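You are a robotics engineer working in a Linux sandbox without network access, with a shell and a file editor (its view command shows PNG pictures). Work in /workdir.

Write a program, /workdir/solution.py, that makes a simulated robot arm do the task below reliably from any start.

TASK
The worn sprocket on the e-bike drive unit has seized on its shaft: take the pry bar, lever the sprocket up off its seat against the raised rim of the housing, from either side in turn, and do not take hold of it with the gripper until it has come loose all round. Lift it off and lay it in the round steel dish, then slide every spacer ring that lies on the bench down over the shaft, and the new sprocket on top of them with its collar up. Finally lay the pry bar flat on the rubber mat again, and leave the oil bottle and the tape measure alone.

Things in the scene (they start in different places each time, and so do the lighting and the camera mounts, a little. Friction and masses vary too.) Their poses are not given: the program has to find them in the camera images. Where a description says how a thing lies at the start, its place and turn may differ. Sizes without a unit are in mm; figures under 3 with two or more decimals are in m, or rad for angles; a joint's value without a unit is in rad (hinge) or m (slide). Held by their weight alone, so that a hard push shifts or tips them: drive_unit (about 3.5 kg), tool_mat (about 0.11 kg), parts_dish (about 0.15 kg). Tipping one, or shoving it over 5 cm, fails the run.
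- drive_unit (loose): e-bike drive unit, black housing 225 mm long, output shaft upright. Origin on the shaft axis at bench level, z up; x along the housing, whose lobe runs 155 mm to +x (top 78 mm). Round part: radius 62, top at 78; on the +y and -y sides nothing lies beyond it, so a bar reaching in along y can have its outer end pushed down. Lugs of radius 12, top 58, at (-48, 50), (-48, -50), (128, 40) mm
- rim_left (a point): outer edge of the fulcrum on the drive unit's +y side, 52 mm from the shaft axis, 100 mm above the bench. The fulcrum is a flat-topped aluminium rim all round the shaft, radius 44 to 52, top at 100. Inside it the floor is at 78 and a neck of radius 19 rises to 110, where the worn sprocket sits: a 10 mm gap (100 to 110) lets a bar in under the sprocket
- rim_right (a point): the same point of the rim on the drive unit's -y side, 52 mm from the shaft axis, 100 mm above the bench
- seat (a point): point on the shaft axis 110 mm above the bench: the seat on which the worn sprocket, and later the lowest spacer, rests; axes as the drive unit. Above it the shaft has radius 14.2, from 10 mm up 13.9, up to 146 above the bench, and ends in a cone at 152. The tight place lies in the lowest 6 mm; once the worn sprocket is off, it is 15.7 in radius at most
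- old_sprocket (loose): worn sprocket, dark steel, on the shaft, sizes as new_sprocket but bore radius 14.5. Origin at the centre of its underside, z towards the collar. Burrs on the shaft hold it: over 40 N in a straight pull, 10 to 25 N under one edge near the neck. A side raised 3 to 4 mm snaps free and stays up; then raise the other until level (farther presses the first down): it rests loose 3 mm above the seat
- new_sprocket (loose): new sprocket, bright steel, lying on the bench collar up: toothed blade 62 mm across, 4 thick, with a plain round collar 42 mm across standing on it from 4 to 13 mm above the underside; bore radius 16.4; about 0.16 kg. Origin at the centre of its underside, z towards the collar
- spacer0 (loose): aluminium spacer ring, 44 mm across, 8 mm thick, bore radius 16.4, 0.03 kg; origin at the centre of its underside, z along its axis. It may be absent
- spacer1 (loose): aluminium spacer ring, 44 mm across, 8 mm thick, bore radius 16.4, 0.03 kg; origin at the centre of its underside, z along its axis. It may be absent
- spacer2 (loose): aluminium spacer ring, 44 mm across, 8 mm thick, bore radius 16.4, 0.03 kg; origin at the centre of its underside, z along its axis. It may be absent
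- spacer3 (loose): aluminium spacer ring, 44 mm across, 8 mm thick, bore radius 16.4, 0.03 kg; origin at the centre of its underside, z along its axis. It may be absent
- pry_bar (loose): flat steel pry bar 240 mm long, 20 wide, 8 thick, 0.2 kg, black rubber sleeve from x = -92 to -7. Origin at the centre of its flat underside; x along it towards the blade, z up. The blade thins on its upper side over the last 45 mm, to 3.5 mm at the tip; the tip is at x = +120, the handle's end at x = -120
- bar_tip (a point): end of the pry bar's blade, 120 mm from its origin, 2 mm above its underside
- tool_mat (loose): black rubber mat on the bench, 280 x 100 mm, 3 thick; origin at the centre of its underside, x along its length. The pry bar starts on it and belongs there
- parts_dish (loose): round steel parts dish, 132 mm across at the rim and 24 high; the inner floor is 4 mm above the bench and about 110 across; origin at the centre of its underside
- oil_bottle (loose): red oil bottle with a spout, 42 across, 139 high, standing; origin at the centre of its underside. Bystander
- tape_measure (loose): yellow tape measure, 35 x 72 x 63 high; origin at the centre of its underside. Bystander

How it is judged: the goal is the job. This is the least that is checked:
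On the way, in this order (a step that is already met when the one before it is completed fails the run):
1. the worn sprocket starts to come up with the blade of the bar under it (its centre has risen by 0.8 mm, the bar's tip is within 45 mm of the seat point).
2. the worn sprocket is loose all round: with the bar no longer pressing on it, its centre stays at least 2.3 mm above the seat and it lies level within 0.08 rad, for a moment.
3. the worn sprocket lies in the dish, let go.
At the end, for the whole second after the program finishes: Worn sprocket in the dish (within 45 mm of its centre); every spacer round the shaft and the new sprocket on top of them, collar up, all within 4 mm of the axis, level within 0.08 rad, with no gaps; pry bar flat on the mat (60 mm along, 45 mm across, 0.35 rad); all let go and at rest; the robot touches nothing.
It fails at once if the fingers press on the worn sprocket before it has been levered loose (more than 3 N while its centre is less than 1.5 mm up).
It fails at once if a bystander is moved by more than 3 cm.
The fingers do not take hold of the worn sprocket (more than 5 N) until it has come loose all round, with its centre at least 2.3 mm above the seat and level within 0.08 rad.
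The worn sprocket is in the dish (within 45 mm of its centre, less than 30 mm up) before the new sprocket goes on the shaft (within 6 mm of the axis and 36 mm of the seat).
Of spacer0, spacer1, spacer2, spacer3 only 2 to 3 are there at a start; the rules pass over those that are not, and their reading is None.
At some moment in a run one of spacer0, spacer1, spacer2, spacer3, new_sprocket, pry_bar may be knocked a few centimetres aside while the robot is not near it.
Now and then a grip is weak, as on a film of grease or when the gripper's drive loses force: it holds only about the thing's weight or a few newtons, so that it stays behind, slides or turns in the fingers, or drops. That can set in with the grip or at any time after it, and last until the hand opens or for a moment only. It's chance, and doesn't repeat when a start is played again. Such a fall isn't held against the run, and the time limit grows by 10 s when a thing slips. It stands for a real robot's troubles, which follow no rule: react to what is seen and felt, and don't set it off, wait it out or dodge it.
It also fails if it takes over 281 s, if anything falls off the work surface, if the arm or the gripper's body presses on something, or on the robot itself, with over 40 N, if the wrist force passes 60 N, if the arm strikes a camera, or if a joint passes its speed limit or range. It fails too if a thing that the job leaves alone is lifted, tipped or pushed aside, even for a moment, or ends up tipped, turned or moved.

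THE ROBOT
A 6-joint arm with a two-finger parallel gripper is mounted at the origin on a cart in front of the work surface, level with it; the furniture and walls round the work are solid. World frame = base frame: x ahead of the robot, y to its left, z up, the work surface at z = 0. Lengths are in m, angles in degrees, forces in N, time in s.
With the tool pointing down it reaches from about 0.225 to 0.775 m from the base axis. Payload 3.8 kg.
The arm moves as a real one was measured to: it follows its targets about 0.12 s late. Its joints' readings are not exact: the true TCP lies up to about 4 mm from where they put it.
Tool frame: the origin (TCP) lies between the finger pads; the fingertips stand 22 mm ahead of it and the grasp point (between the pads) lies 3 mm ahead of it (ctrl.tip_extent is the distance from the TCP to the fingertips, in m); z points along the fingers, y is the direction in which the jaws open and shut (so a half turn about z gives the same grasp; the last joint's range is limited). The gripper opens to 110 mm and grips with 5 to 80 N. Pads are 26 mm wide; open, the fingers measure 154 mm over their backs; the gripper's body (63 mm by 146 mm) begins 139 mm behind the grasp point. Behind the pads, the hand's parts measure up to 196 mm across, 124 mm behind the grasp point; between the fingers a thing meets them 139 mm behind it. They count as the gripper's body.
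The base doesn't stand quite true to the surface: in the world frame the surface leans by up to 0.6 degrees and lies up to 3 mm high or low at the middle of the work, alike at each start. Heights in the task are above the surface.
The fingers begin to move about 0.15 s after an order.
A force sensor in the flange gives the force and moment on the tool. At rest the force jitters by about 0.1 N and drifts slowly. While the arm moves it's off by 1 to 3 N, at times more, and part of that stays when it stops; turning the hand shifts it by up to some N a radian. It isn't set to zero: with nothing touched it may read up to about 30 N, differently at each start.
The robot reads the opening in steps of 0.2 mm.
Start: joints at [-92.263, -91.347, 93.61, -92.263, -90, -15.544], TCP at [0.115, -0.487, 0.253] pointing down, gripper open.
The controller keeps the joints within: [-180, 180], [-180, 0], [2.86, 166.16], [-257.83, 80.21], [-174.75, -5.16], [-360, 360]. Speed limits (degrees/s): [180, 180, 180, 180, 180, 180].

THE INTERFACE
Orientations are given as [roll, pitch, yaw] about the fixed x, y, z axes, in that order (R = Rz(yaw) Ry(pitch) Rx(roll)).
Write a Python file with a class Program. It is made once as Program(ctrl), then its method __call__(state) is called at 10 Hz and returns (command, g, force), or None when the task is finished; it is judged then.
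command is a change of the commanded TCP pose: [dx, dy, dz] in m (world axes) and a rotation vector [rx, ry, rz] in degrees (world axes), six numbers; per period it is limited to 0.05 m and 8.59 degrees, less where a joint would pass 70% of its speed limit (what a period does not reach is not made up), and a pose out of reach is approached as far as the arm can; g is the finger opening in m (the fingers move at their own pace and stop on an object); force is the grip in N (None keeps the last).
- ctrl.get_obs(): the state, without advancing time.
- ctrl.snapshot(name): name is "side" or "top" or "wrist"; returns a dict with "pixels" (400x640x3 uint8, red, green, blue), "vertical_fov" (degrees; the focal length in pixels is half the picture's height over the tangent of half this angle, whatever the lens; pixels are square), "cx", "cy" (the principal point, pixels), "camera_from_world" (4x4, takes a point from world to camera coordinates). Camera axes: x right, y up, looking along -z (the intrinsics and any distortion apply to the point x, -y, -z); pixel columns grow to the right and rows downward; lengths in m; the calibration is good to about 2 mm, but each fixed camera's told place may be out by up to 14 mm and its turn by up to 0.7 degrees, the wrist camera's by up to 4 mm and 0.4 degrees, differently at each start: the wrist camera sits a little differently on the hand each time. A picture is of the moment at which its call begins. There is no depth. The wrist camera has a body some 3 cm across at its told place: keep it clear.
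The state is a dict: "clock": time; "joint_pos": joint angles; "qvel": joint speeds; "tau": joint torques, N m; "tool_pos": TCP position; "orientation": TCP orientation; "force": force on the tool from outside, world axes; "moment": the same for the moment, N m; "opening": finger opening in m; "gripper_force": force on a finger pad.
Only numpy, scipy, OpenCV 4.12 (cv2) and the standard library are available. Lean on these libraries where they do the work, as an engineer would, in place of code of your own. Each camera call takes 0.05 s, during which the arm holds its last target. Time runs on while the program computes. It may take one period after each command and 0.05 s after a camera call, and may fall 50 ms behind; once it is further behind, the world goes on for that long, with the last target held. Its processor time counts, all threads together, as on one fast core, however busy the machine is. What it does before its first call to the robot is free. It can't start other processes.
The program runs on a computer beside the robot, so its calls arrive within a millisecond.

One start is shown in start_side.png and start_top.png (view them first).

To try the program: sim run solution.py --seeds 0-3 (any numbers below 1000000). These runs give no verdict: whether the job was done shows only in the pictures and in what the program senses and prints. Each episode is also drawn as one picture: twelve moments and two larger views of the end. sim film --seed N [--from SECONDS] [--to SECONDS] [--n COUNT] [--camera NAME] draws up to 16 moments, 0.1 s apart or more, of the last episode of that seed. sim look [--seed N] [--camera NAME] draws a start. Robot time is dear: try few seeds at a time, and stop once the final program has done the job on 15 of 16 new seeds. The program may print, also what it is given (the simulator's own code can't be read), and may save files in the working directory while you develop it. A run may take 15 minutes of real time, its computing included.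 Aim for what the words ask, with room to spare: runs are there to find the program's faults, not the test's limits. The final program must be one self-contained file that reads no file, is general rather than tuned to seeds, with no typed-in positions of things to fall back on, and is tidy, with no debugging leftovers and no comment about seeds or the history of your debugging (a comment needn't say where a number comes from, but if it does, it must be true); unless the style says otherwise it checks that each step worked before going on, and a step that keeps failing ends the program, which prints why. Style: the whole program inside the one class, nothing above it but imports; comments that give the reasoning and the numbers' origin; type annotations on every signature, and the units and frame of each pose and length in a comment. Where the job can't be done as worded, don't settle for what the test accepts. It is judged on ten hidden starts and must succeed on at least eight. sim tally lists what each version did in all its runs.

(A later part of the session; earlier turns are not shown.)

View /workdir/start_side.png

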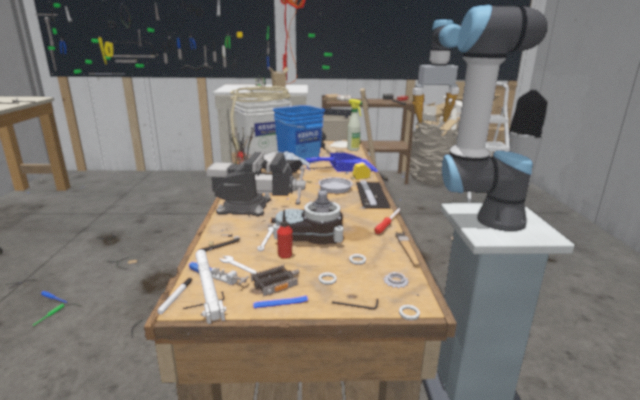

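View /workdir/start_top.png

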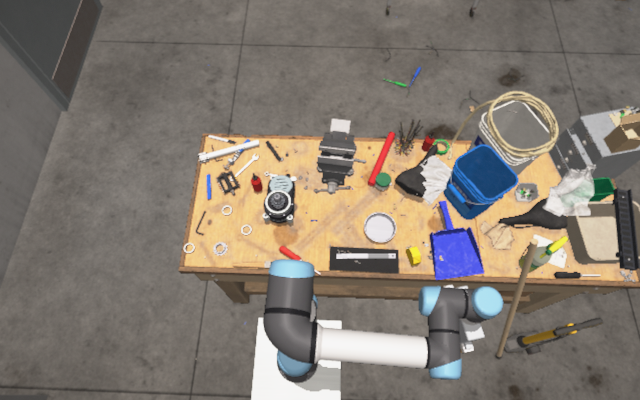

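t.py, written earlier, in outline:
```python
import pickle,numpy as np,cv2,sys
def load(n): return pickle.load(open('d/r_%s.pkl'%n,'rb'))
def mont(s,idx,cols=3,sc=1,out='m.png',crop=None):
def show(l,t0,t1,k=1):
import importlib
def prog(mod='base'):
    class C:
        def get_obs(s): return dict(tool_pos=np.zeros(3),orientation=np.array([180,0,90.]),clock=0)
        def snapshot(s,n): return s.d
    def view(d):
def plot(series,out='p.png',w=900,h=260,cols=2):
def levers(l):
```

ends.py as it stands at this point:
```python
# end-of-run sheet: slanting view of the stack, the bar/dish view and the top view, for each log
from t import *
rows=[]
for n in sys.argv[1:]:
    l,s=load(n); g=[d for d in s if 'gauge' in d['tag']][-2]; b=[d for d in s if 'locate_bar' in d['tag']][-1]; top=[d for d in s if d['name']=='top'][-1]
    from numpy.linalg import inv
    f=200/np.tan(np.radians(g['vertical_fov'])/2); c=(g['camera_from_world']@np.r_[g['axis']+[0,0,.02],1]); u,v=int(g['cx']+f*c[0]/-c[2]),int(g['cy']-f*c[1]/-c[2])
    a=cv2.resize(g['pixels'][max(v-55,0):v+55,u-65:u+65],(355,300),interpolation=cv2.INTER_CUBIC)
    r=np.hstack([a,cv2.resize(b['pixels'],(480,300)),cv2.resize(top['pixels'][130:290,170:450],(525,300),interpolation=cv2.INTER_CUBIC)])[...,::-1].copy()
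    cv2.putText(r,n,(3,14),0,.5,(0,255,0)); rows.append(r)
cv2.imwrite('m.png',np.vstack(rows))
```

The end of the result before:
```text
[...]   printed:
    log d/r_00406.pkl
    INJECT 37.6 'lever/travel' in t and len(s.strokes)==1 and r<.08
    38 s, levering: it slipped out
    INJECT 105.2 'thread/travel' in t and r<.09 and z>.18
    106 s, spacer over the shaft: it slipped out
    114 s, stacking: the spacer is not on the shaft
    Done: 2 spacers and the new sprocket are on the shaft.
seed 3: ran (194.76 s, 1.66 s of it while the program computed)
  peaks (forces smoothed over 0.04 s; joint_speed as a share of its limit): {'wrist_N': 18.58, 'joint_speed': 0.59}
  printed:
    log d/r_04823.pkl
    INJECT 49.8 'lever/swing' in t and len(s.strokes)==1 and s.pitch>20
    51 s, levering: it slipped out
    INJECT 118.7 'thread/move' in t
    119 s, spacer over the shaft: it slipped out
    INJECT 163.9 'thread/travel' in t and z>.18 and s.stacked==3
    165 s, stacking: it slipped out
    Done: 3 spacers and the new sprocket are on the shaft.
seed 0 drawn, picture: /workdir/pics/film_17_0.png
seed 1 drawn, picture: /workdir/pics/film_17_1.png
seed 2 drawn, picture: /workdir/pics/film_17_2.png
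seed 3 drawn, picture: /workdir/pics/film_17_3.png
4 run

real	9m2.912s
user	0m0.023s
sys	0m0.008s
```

```bash
cd /workdir; cat > rec.py <<'E'
from t import *
S=[]
for a in sys.argv[1:]:
    n,*ts=a.split(':'); l,s=load(n)
    for t in ts:
        S+=[d for d in s if d['st']['clock']>float(t) and d['name']=='wrist'][:3:1]
mont(S,range(len(S)),3,1)
E
python3 rec.py 05397:35:102:134 01423:28 00406:38:114 04823:51:165;  python3 -c "
import cv2; m=cv2.imread('m.png'); cv2.imwrite('m.png',m[:1600]); cv2.imwrite('m2.png',m[1600:])"; grep -hE "gauge|locate|touch_rim|close|rings|press" d/r_{05397,01423,00406,04823}.txt | cut -c1-170
```

View /workdir/m.png

View /workdir/m2.png

```text
17.0 locate_bar  ([ 471.4 -313.1   10.8] 79.66 -0.8277)
22.6 close (0.02) None 0.01672
28.4 touch_rim  0.1233
39.5 locate_bar  ([509.2 -32.5   6.9] 66.7 -0.05792)
45.3 close (0.02) None 0.01672
49.7 touch_rim  0.1245
65.8 touch_rim  0.1249
87.5 gauge_sprocket  (0.002804 0.004476 0.6578)
93.9 close (0.042) None 0.03895
104.6 find_rings ((spacer [388.  240.9   3.8]) (worn [584.  -31.1   3.8]) (sprocket [660.  242.9   3.8]))
106.5 find_rings ((worn [584.  -31.1   3.8]))
111.3 close (0.042) None 0.03914
125.4 find_rings ((spacer [604.  314.2   3.8]) (spacer [386.  240.2   3.8]) (spacer [484.  348.2   3.8]) (sprocket [660.  242.2   3.8]))
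126.8 find_rings ((spacer [604.  314.2   3.8]) (sprocket [660.  241.2   3.8]))
131.6 close (0.044) None 0.04104
138.3 find_rings ((spacer [608.  316.2   3.8]) (spacer [386.  240.2   3.8]) (spacer [484.  348.2   3.8]) (sprocket [660.  240.2   3.8]))
139.7 find_rings ((spacer [607.  316.2   3.8]) (sprocket [660.  242.2   3.8]))
144.5 close (0.044) None 0.04104
155.4 find_rings ((spacer [388.  239.2   3.8]))
160.4 close (0.044) None 0.04104
170.7 find_rings ((spacer [485.  347.2   3.8]))
175.6 close (0.044) None 0.04104
185.3 find_rings ((sprocket [660.  241.2   3.8]))
190.2 close (0.042) None 0.03914
201.0 gauge_sprocket  (0.02319 0.00889 0.7801)
205.9 locate_bar  ([ 456.2 -317.5   12. ] 83.12 -0.3764)
17.1 locate_bar  ([ 441.6 -240.5   11.1] 90.24 -0.9748)
22.6 close (0.02) None 0.01672
32.1 locate_bar  ([575.2 -23.6   5.7] 106.1 -0.4503)
37.5 close (0.02) None 0.01672
42.5 touch_rim  0.123
59.5 touch_rim  0.1226
80.3 gauge_sprocket  (0.002527 0.009743 0.4845)
87.5 close (0.042) None 0.03914
95.2 gauge_sprocket  (0.002564 0.01053 0.4935)
102.1 close (0.042) None 0.03914
118.4 find_rings ((spacer [416.  380.2   3.1]) (spacer [556.  350.2   3.1]) (spacer [492.  314.2   3.1]) (sprocket [438.  264.2   3.1]))
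119.6 find_rings ((spacer [416.  380.2   3.1]) (spacer [494.  314.2   3.1]))
124.6 close (0.044) None 0.04104
138.5 press_stack  None
139.9 find_rings ((spacer [493.  314.2   3.1]) (spacer [557.  351.2   3.1]))
144.7 close (0.044) None 0.04104
154.6 find_rings ((spacer [493.  314.2   3.1]) (sprocket [438.  265.2   3.1]))
159.5 close (0.044) None 0.04104
169.0 find_rings ((sprocket [438.  265.2   3.1]))
173.8 close (0.042) None 0.03914
185.1 gauge_sprocket  (0.02241 0.007659 0.6752)
189.9 locate_bar  ([ 449.1 -237.7   11. ] 91.19 -0.8527)
15.6 locate_bar  ([ 408.1 -249.9    9.7] 86.67 -0.7337)
21.0 close (0.02) None 0.01672
26.1 touch_rim  0.123
42.6 locate_bar  ([ 505.3 -166.5    9.2] 345.2 -1.18)
48.6 close (0.02) None 0.01672
54.9 touch_rim  0.1203
76.0 gauge_sprocket  (0.00283 0.002174 0.6689)
81.9 close (0.042) None 0.03895
96.4 find_rings ((spacer [462.  327.1   2.3]) (spacer [384.  385.1   2.3]) (sprocket [478.  181.1   2.3]))
97.8 find_rings ((spacer [383.  385.1   2.3]) (spacer [461.  325.1   2.3]))
102.8 close (0.044) None 0.04104
118.5 find_rings ((spacer [482.  123.1   2.3]) (spacer [384.  385.1   2.3]) (sprocket [478.  183.1   2.3]))
120.1 find_rings ((spacer [483.  122.1   2.3]) (sprocket [477.  183.1   2.3]))
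125.1 close (0.044) None 0.04104
136.9 find_rings ((spacer [383.  384.1   2.3]))
141.9 close (0.044) None 0.04104
155.4 find_rings ((sprocket [478.  183.1   2.3]))
156.7 find_rings ((sprocket [477.  183.1   2.3]))
161.6 close (0.042) None 0.03914
173.2 gauge_sprocket  (0.0148 0.008576 0.8342)
177.4 locate_bar  ([ 377.  -210.6   10.2] 90.64 -0.8235)
183.3 close (0.02) None 0.01691
193.7 locate_bar  ([ 412.6 -248.9   10.1] 84.94 -0.7239)
15.8 locate_bar  ([ 428.1 -279.1   12.3] 95.58 -0.8011)
21.5 close (0.02) None 0.01672
26.6 touch_rim  0.1236
43.2 touch_rim  0.1231
55.5 locate_bar  ([443.1 304.1   6.7] 272.8 0.1189)
61.3 close (0.02) None 0.01672
67.2 touch_rim  0.1177
88.3 gauge_sprocket  (0.002987 0.003636 0.5384)
94.8 close (0.042) None 0.03914
109.5 find_rings ((spacer [584.  314.2   4.4]) (spacer [510.  200.2   4.4]) (spacer [416.  186.2   4.4]) (sprocket [392.  384.2   4.4]))
110.9 find_rings ((spacer [584.  314.2   4.4]))
115.8 close (0.044) None 0.04104
127.1 press_stack  None
128.3 find_rings ((spacer [510.  201.2   4.4]))
133.1 close (0.044) None 0.04104
142.9 find_rings ((spacer [416.  185.2   4.4]))
147.8 close (0.044) None 0.04104
157.7 find_rings ((sprocket [392.  384.2   4.4]))
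162.6 close (0.042) None 0.03914
169.9 find_rings ((sprocket [396.  388.2   4.4]))
171.4 find_rings ((sprocket [397.  388.2   4.4]))
176.3 close (0.042) None 0.03914
188.0 gauge_sprocket  (0.02307 0.008178 0.6858)
192.6 locate_bar  ([ 431.2 -278.2   13. ] 90.01 -0.2249)
```

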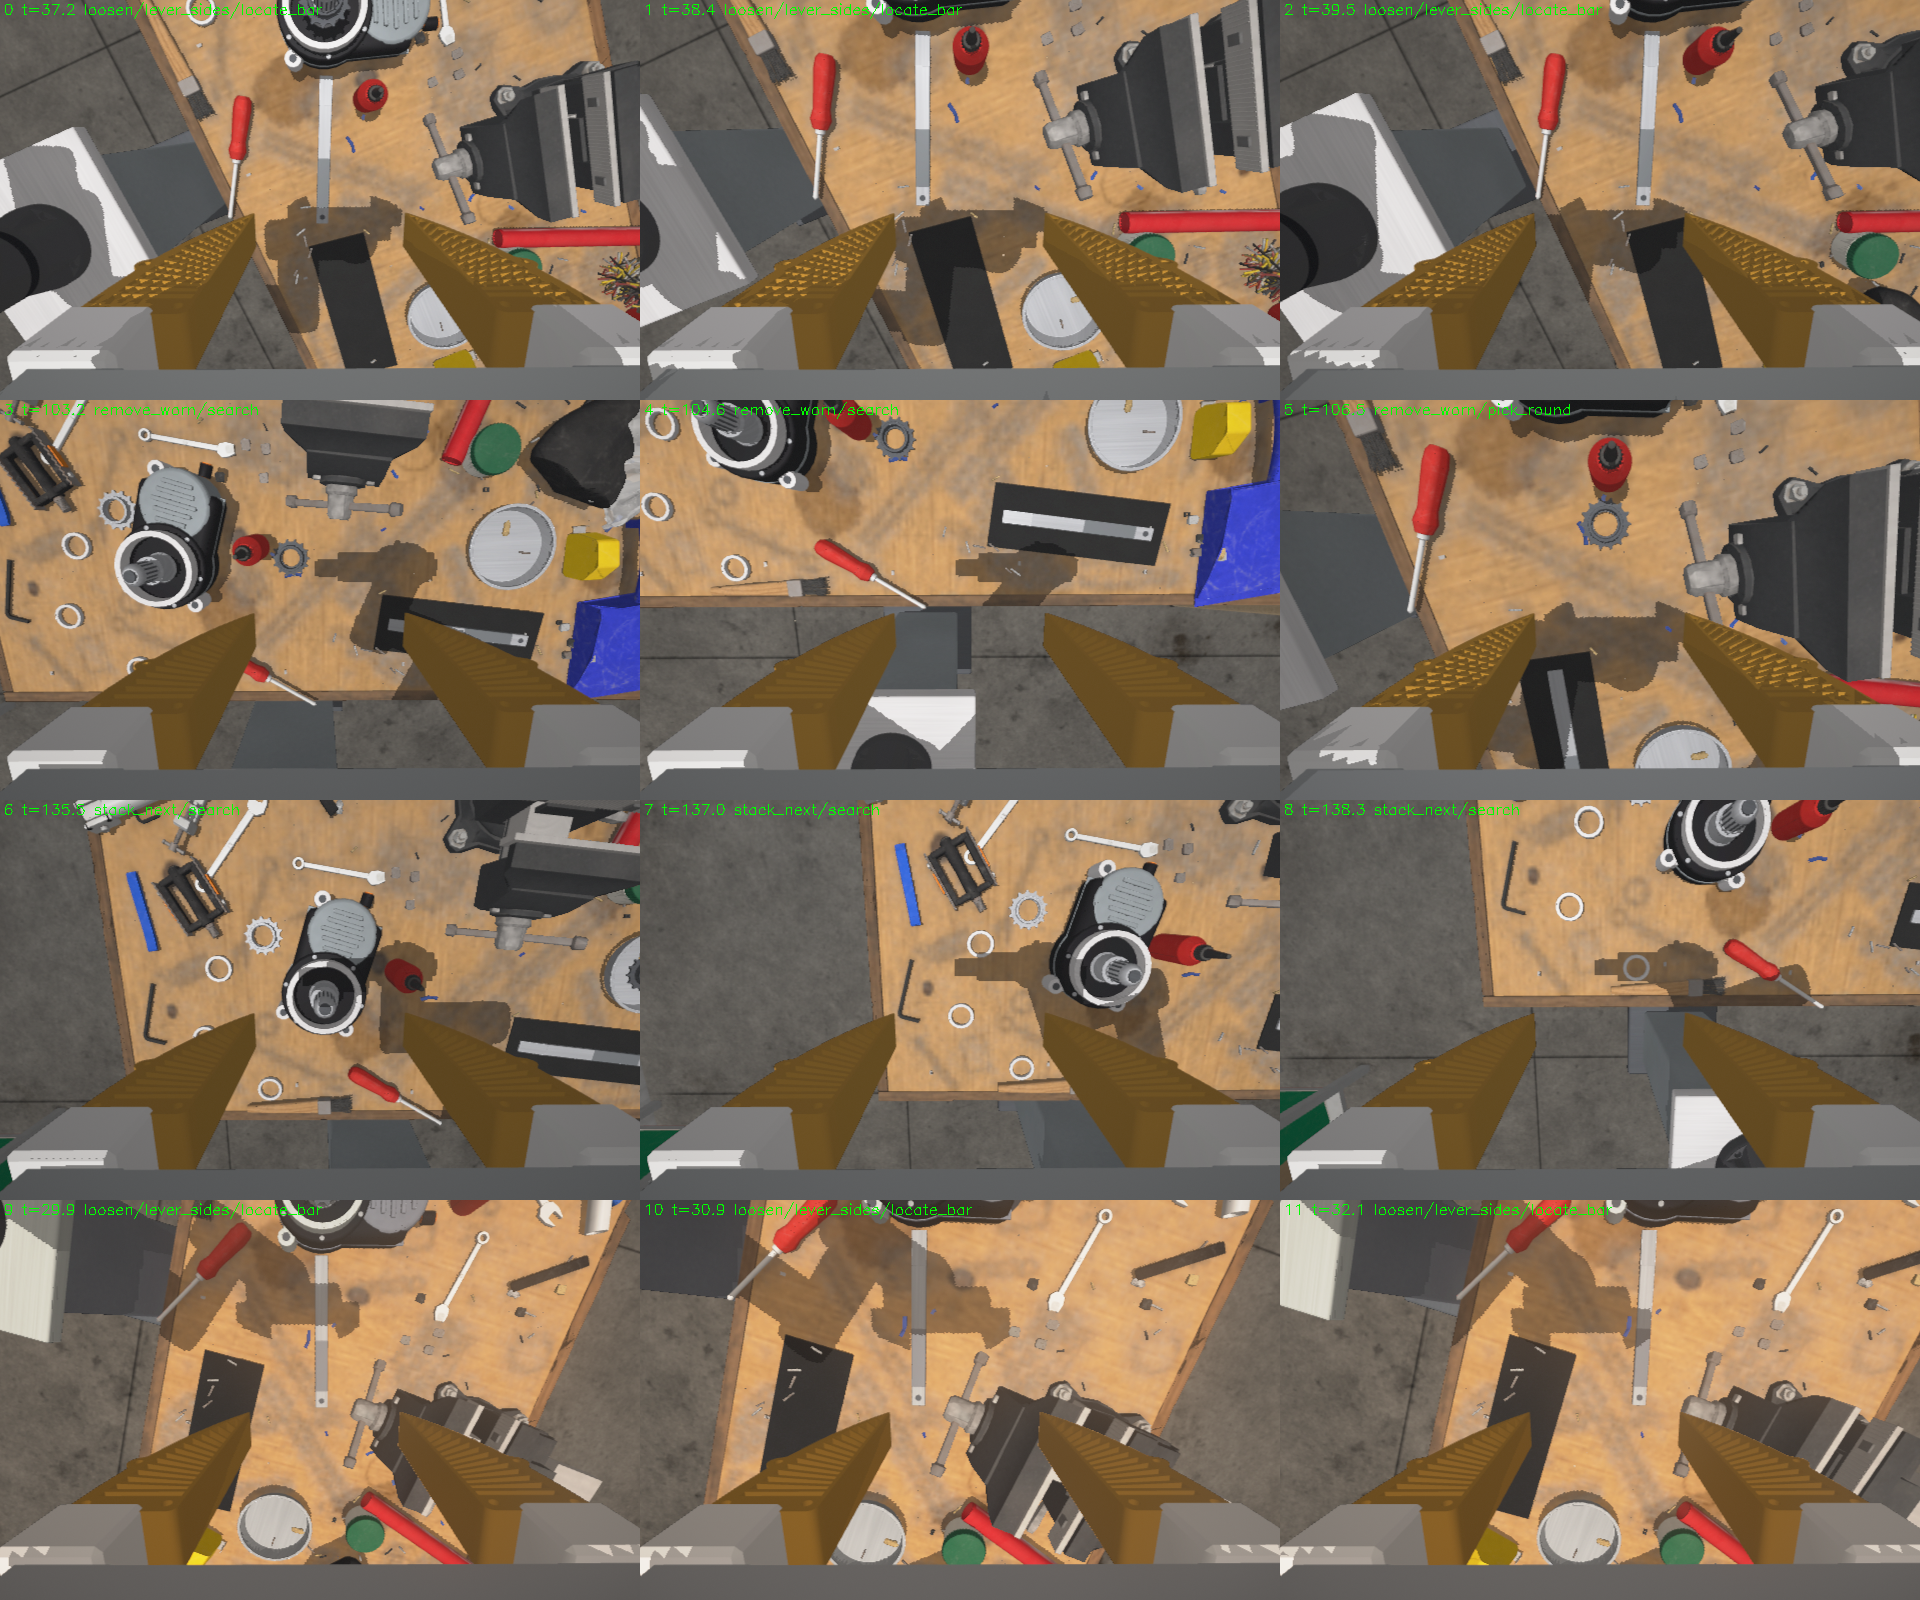

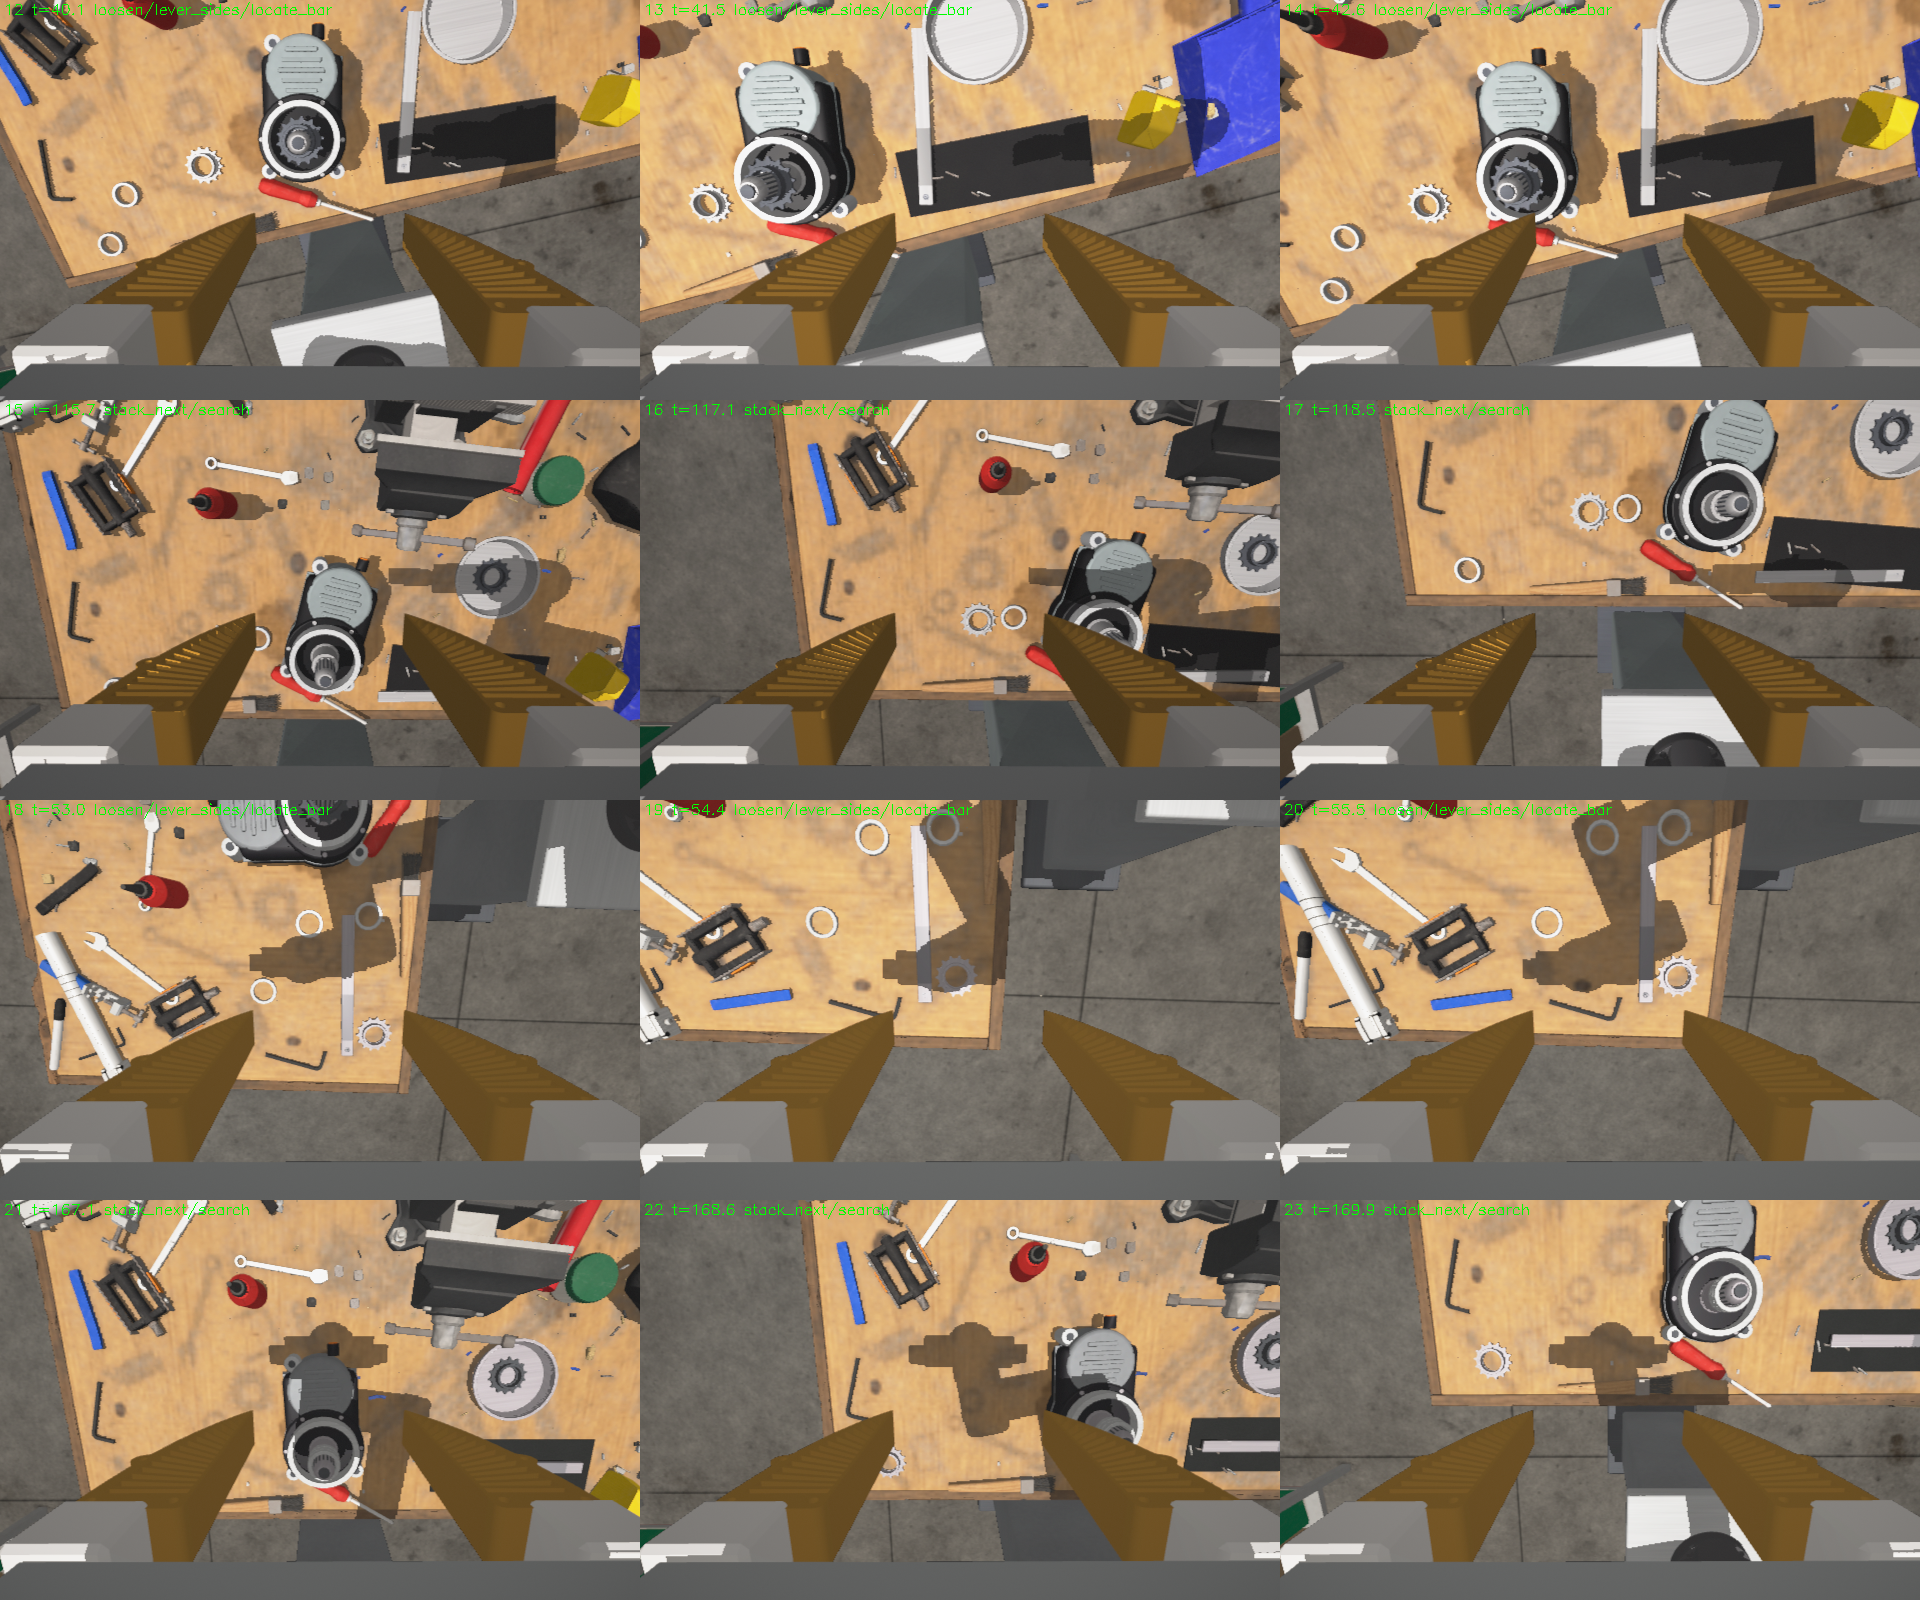

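```bash
cd /workdir; sed -n '/^5[0-9]/,/^8/p' d/r_04823.txt | head -20; python3 -c "
from t import *
l,s=load('04823'); show(l,59.6,61.6,2); show(l,64.8,67.4,2); plot(lev2(l)+lev2(load('05397')[0]),cols=3,w=600)"; python3 ends.py 05397 01423 00406 04823
```

View /workdir/m.png

```text
55.5 locate_bar  ([443.1 304.1   6.7] 272.8 0.1189)
60.6 probe  [442.2 326.1  19.8]
61.3 close (0.02) None 0.01672
61.3 find_hole [327000 336000]
62.0 find_hole [326000 337000]
62.0 clear_yaw 92
63.8 find_hole [327000 337000]
67.2 touch_rim  0.1177
70.5 probe  [487.6 215.6 119.5]
77.0 find_hole [326000 338000]
77.0 lever (92) None
83.7 probe  [ 431.3 -299.7   26.3]
59.6 r_sides/pick_bar/probe [442.  326.1  26.8] e [-0.   0.   0.9] p0.0 [0. 0. 0.] [0. 0. 0.] o40.1 g0
59.8 r_sides/pick_bar/probe [442.  326.1  25.1] e [-0.1  0.   0.9] p0.0 [-0.2  0.4 -0.6] [ 0.01  0.02 -0.  ] o40.1 g0
60.0 r_sides/pick_bar/probe [442.  326.1  23.5] e [-0.  -0.   0.9] p0.0 [-0.1 -0.1 -0.1] [ 0.02  0.01 -0.01] o40.1 g0
60.2 r_sides/pick_bar/probe [442.  326.1  22. ] e [ 0.  -0.   0.9] p0.0 [-0.1  0.3 -0.2] [-0.   -0.   -0.01] o40.1 g0
60.4 r_sides/pick_bar/probe [442.  326.1  20.4] e [-0.  -0.   0.9] p0.0 [-0.3 -0.  -0.3] [-0.02  0.03  0.  ] o40.1 g0
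60.6 r_sides/pick_bar/probe [442.2 326.2  19.6] e [ 0.1  0.1 -0.2] p0.0 [-3.3 -1.2 10.1] [-0.55  1.19 -0.01] o40.1 g5
60.8 er_sides/pick_bar/move [442.1 326.1  20.2] e [-0.  -0.  -0.1] p0.0 [-1.1 -0.4  2.3] [-0.16  0.37  0.  ] o40.1 g1
61.0 es/pick_bar/close/wait [442.2 326.2  20.4] e [0. 0. 0.] p0.0 [0.  0.6 0.5] [ 0.   -0.02 -0.  ] o31.0 g0
61.2 es/pick_bar/close/wait [442.2 326.1  20.4] e [0.  0.  0.1] p0.0 [-0.5 -0.1  0.6] [-0.    0.01 -0.01] o16.7 g60
61.5 er_sides/pick_bar/move [442.  326.1  20.6] e [-0.1 -0.1 -1.9] p0.0 [ 0.1  0.  -2.3] [ 0.03 -0.02 -0.01] o16.7 g60
64.8 _sides/lever/touch_rim [486.9 238.1 128.5] e [-0.1 -0.   0.2] p0.0 [0. 0. 0.] [0. 0. 0.] o16.7 g60
65.0 _sides/lever/touch_rim [486.9 238.1 127.7] e [-0.1 -0.   0.4] p0.0 [-0.4  0.  -0. ] [-0.    0.01 -0.01] o16.7 g60
65.2 _sides/lever/touch_rim [486.9 238.2 126.7] e [-0.1  0.   0.4] p0.0 [-0.5 -0.3 -0.2] [-0.    0.01 -0.  ] o16.7 g60
65.5 _sides/lever/touch_rim [486.9 238.1 125.7] e [-0.1 -0.   0.4] p0.0 [-0.2  0.  -0.9] [-0.02 -0.   -0.  ] o16.7 g60
65.7 _sides/lever/touch_rim [486.9 238.1 124.7] e [-0.1 -0.   0.4] p0.0 [0.4 0.  0. ] [-0.01  0.   -0.01] o16.7 g60
65.8 _sides/lever/touch_rim [486.8 238.1 123.7] e [-0.2 -0.   0.4] p0.0 [ 0.3  0.3 -0.2] [-0.    0.01 -0.  ] o16.7 g60
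66.0 _sides/lever/touch_rim [486.8 238.1 122.6] e [-0.2  0.   0.4] p0.0 [ 0.1 -0.  -0. ] [-0.01 -0.01 -0.01] o16.7 g60
66.2 _sides/lever/touch_rim [486.9 238.1 121.7] e [-0.1 -0.   0.4] p0.0 [-0.4  0.3 -0.3] [-0.02  0.01 -0.  ] o16.7 g60
66.5 _sides/lever/touch_rim [486.8 238.1 120.7] e [-0.2 -0.   0.4] p0.0 [-0.   0.4 -0.3] [-0.01  0.   -0.01] o16.7 g60
66.7 _sides/lever/touch_rim [486.8 238.1 119.6] e [-0.2 -0.   0.3] p0.0 [-0.2  0.5  0.2] [-0.01 -0.01 -0.  ] o16.7 g60
66.8 _sides/lever/touch_rim [486.8 238.1 118.7] e [-0.2 -0.   0.4] p0.0 [-0.2  0.1 -0.5] [-0.   -0.   -0.01] o16.7 g60
67.0 _sides/lever/touch_rim [486.9 238.1 117.7] e [-0.1 -0.   0.4] p0.0 [ 0.   0.2 -0.1] [-0. -0. -0.] o16.7 g60
67.2 _sides/lever/touch_rim [486.9 238.1 116.7] e [-0.1 -0.   0.4] p0.0 [0.1 0.1 0.3] [-0.05  0.03 -0.03] o16.7 g60
```

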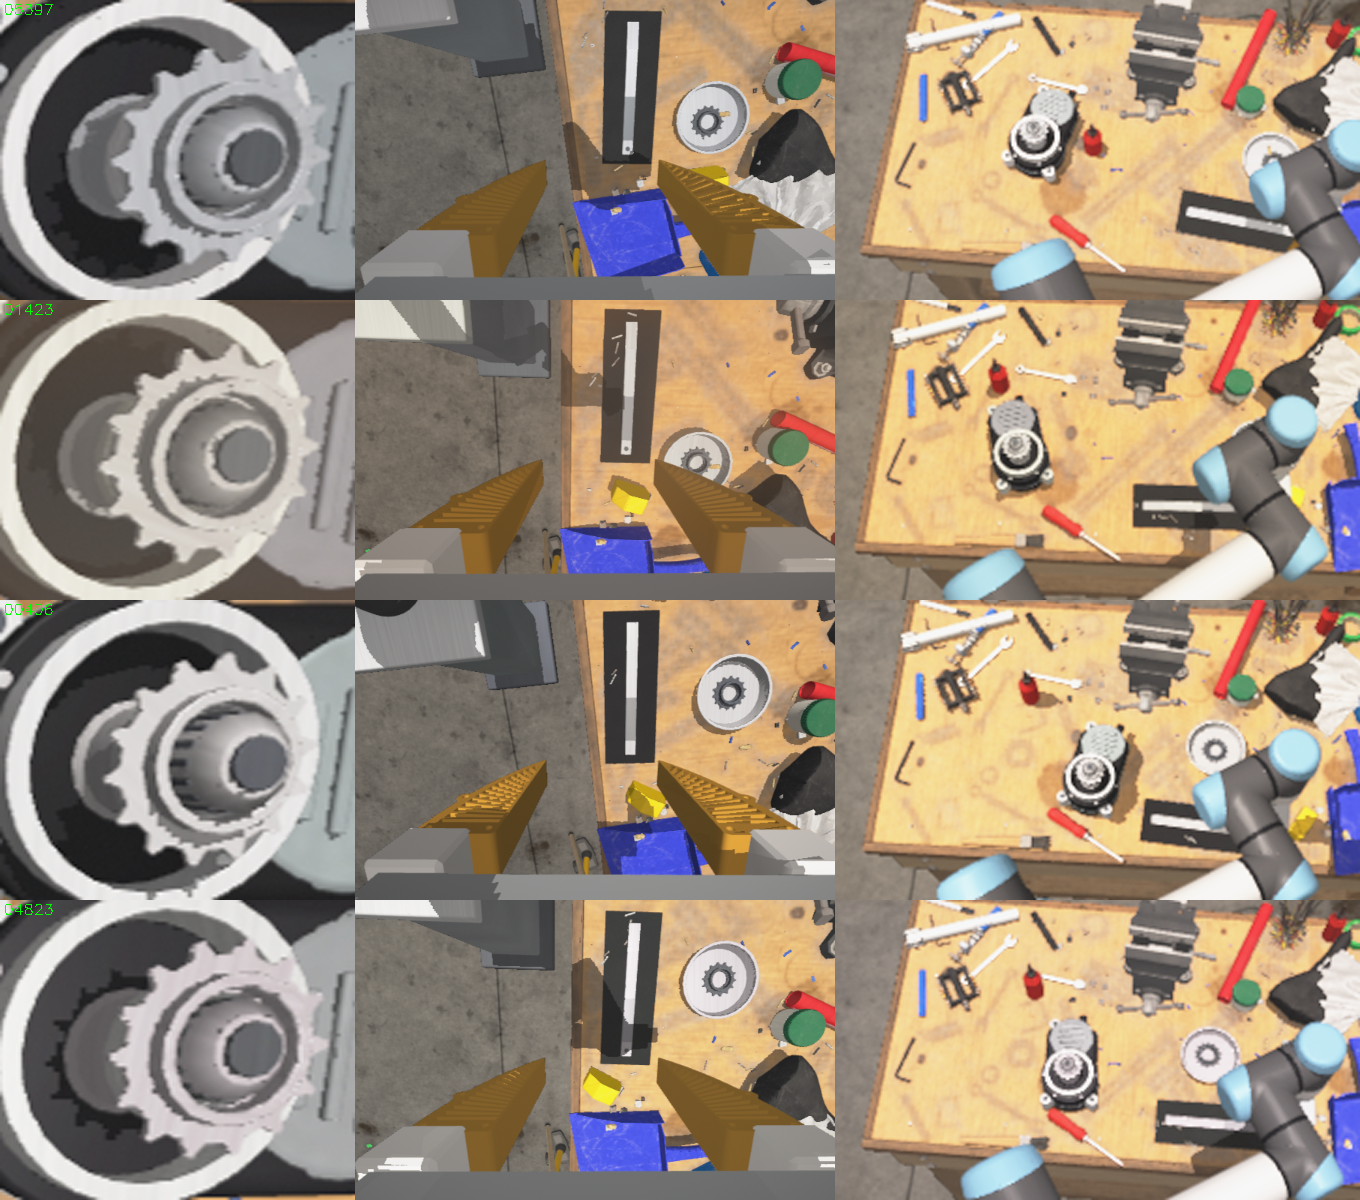

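```bash
cd /workdir; grep find_hole d/r_00406.txt; python3 -c "
from t import *
S=[]
for n in ('00406','04823'):
  l,s=load(n); c=[d for d in s if d['tag'].endswith('pick_bar')]; S+=c[:3]
  while len(S)%3: S.append(S[-1])
mont(S,range(6),6,3,crop=(280,0,380,370))"
```

View /workdir/m.png

```text
21.0 find_hole [328000 336000]
21.7 find_hole [329000 337000]
23.5 find_hole [329000 337000]
36.4 find_hole [329000 337000]
48.6 find_hole [329000 344000]
49.3 find_hole [328000 342000]
52.2 find_hole [328000 342000]
64.7 find_hole [328000 341000]
183.3 find_hole [329000 337000]
183.9 find_hole [329000 337000]
```

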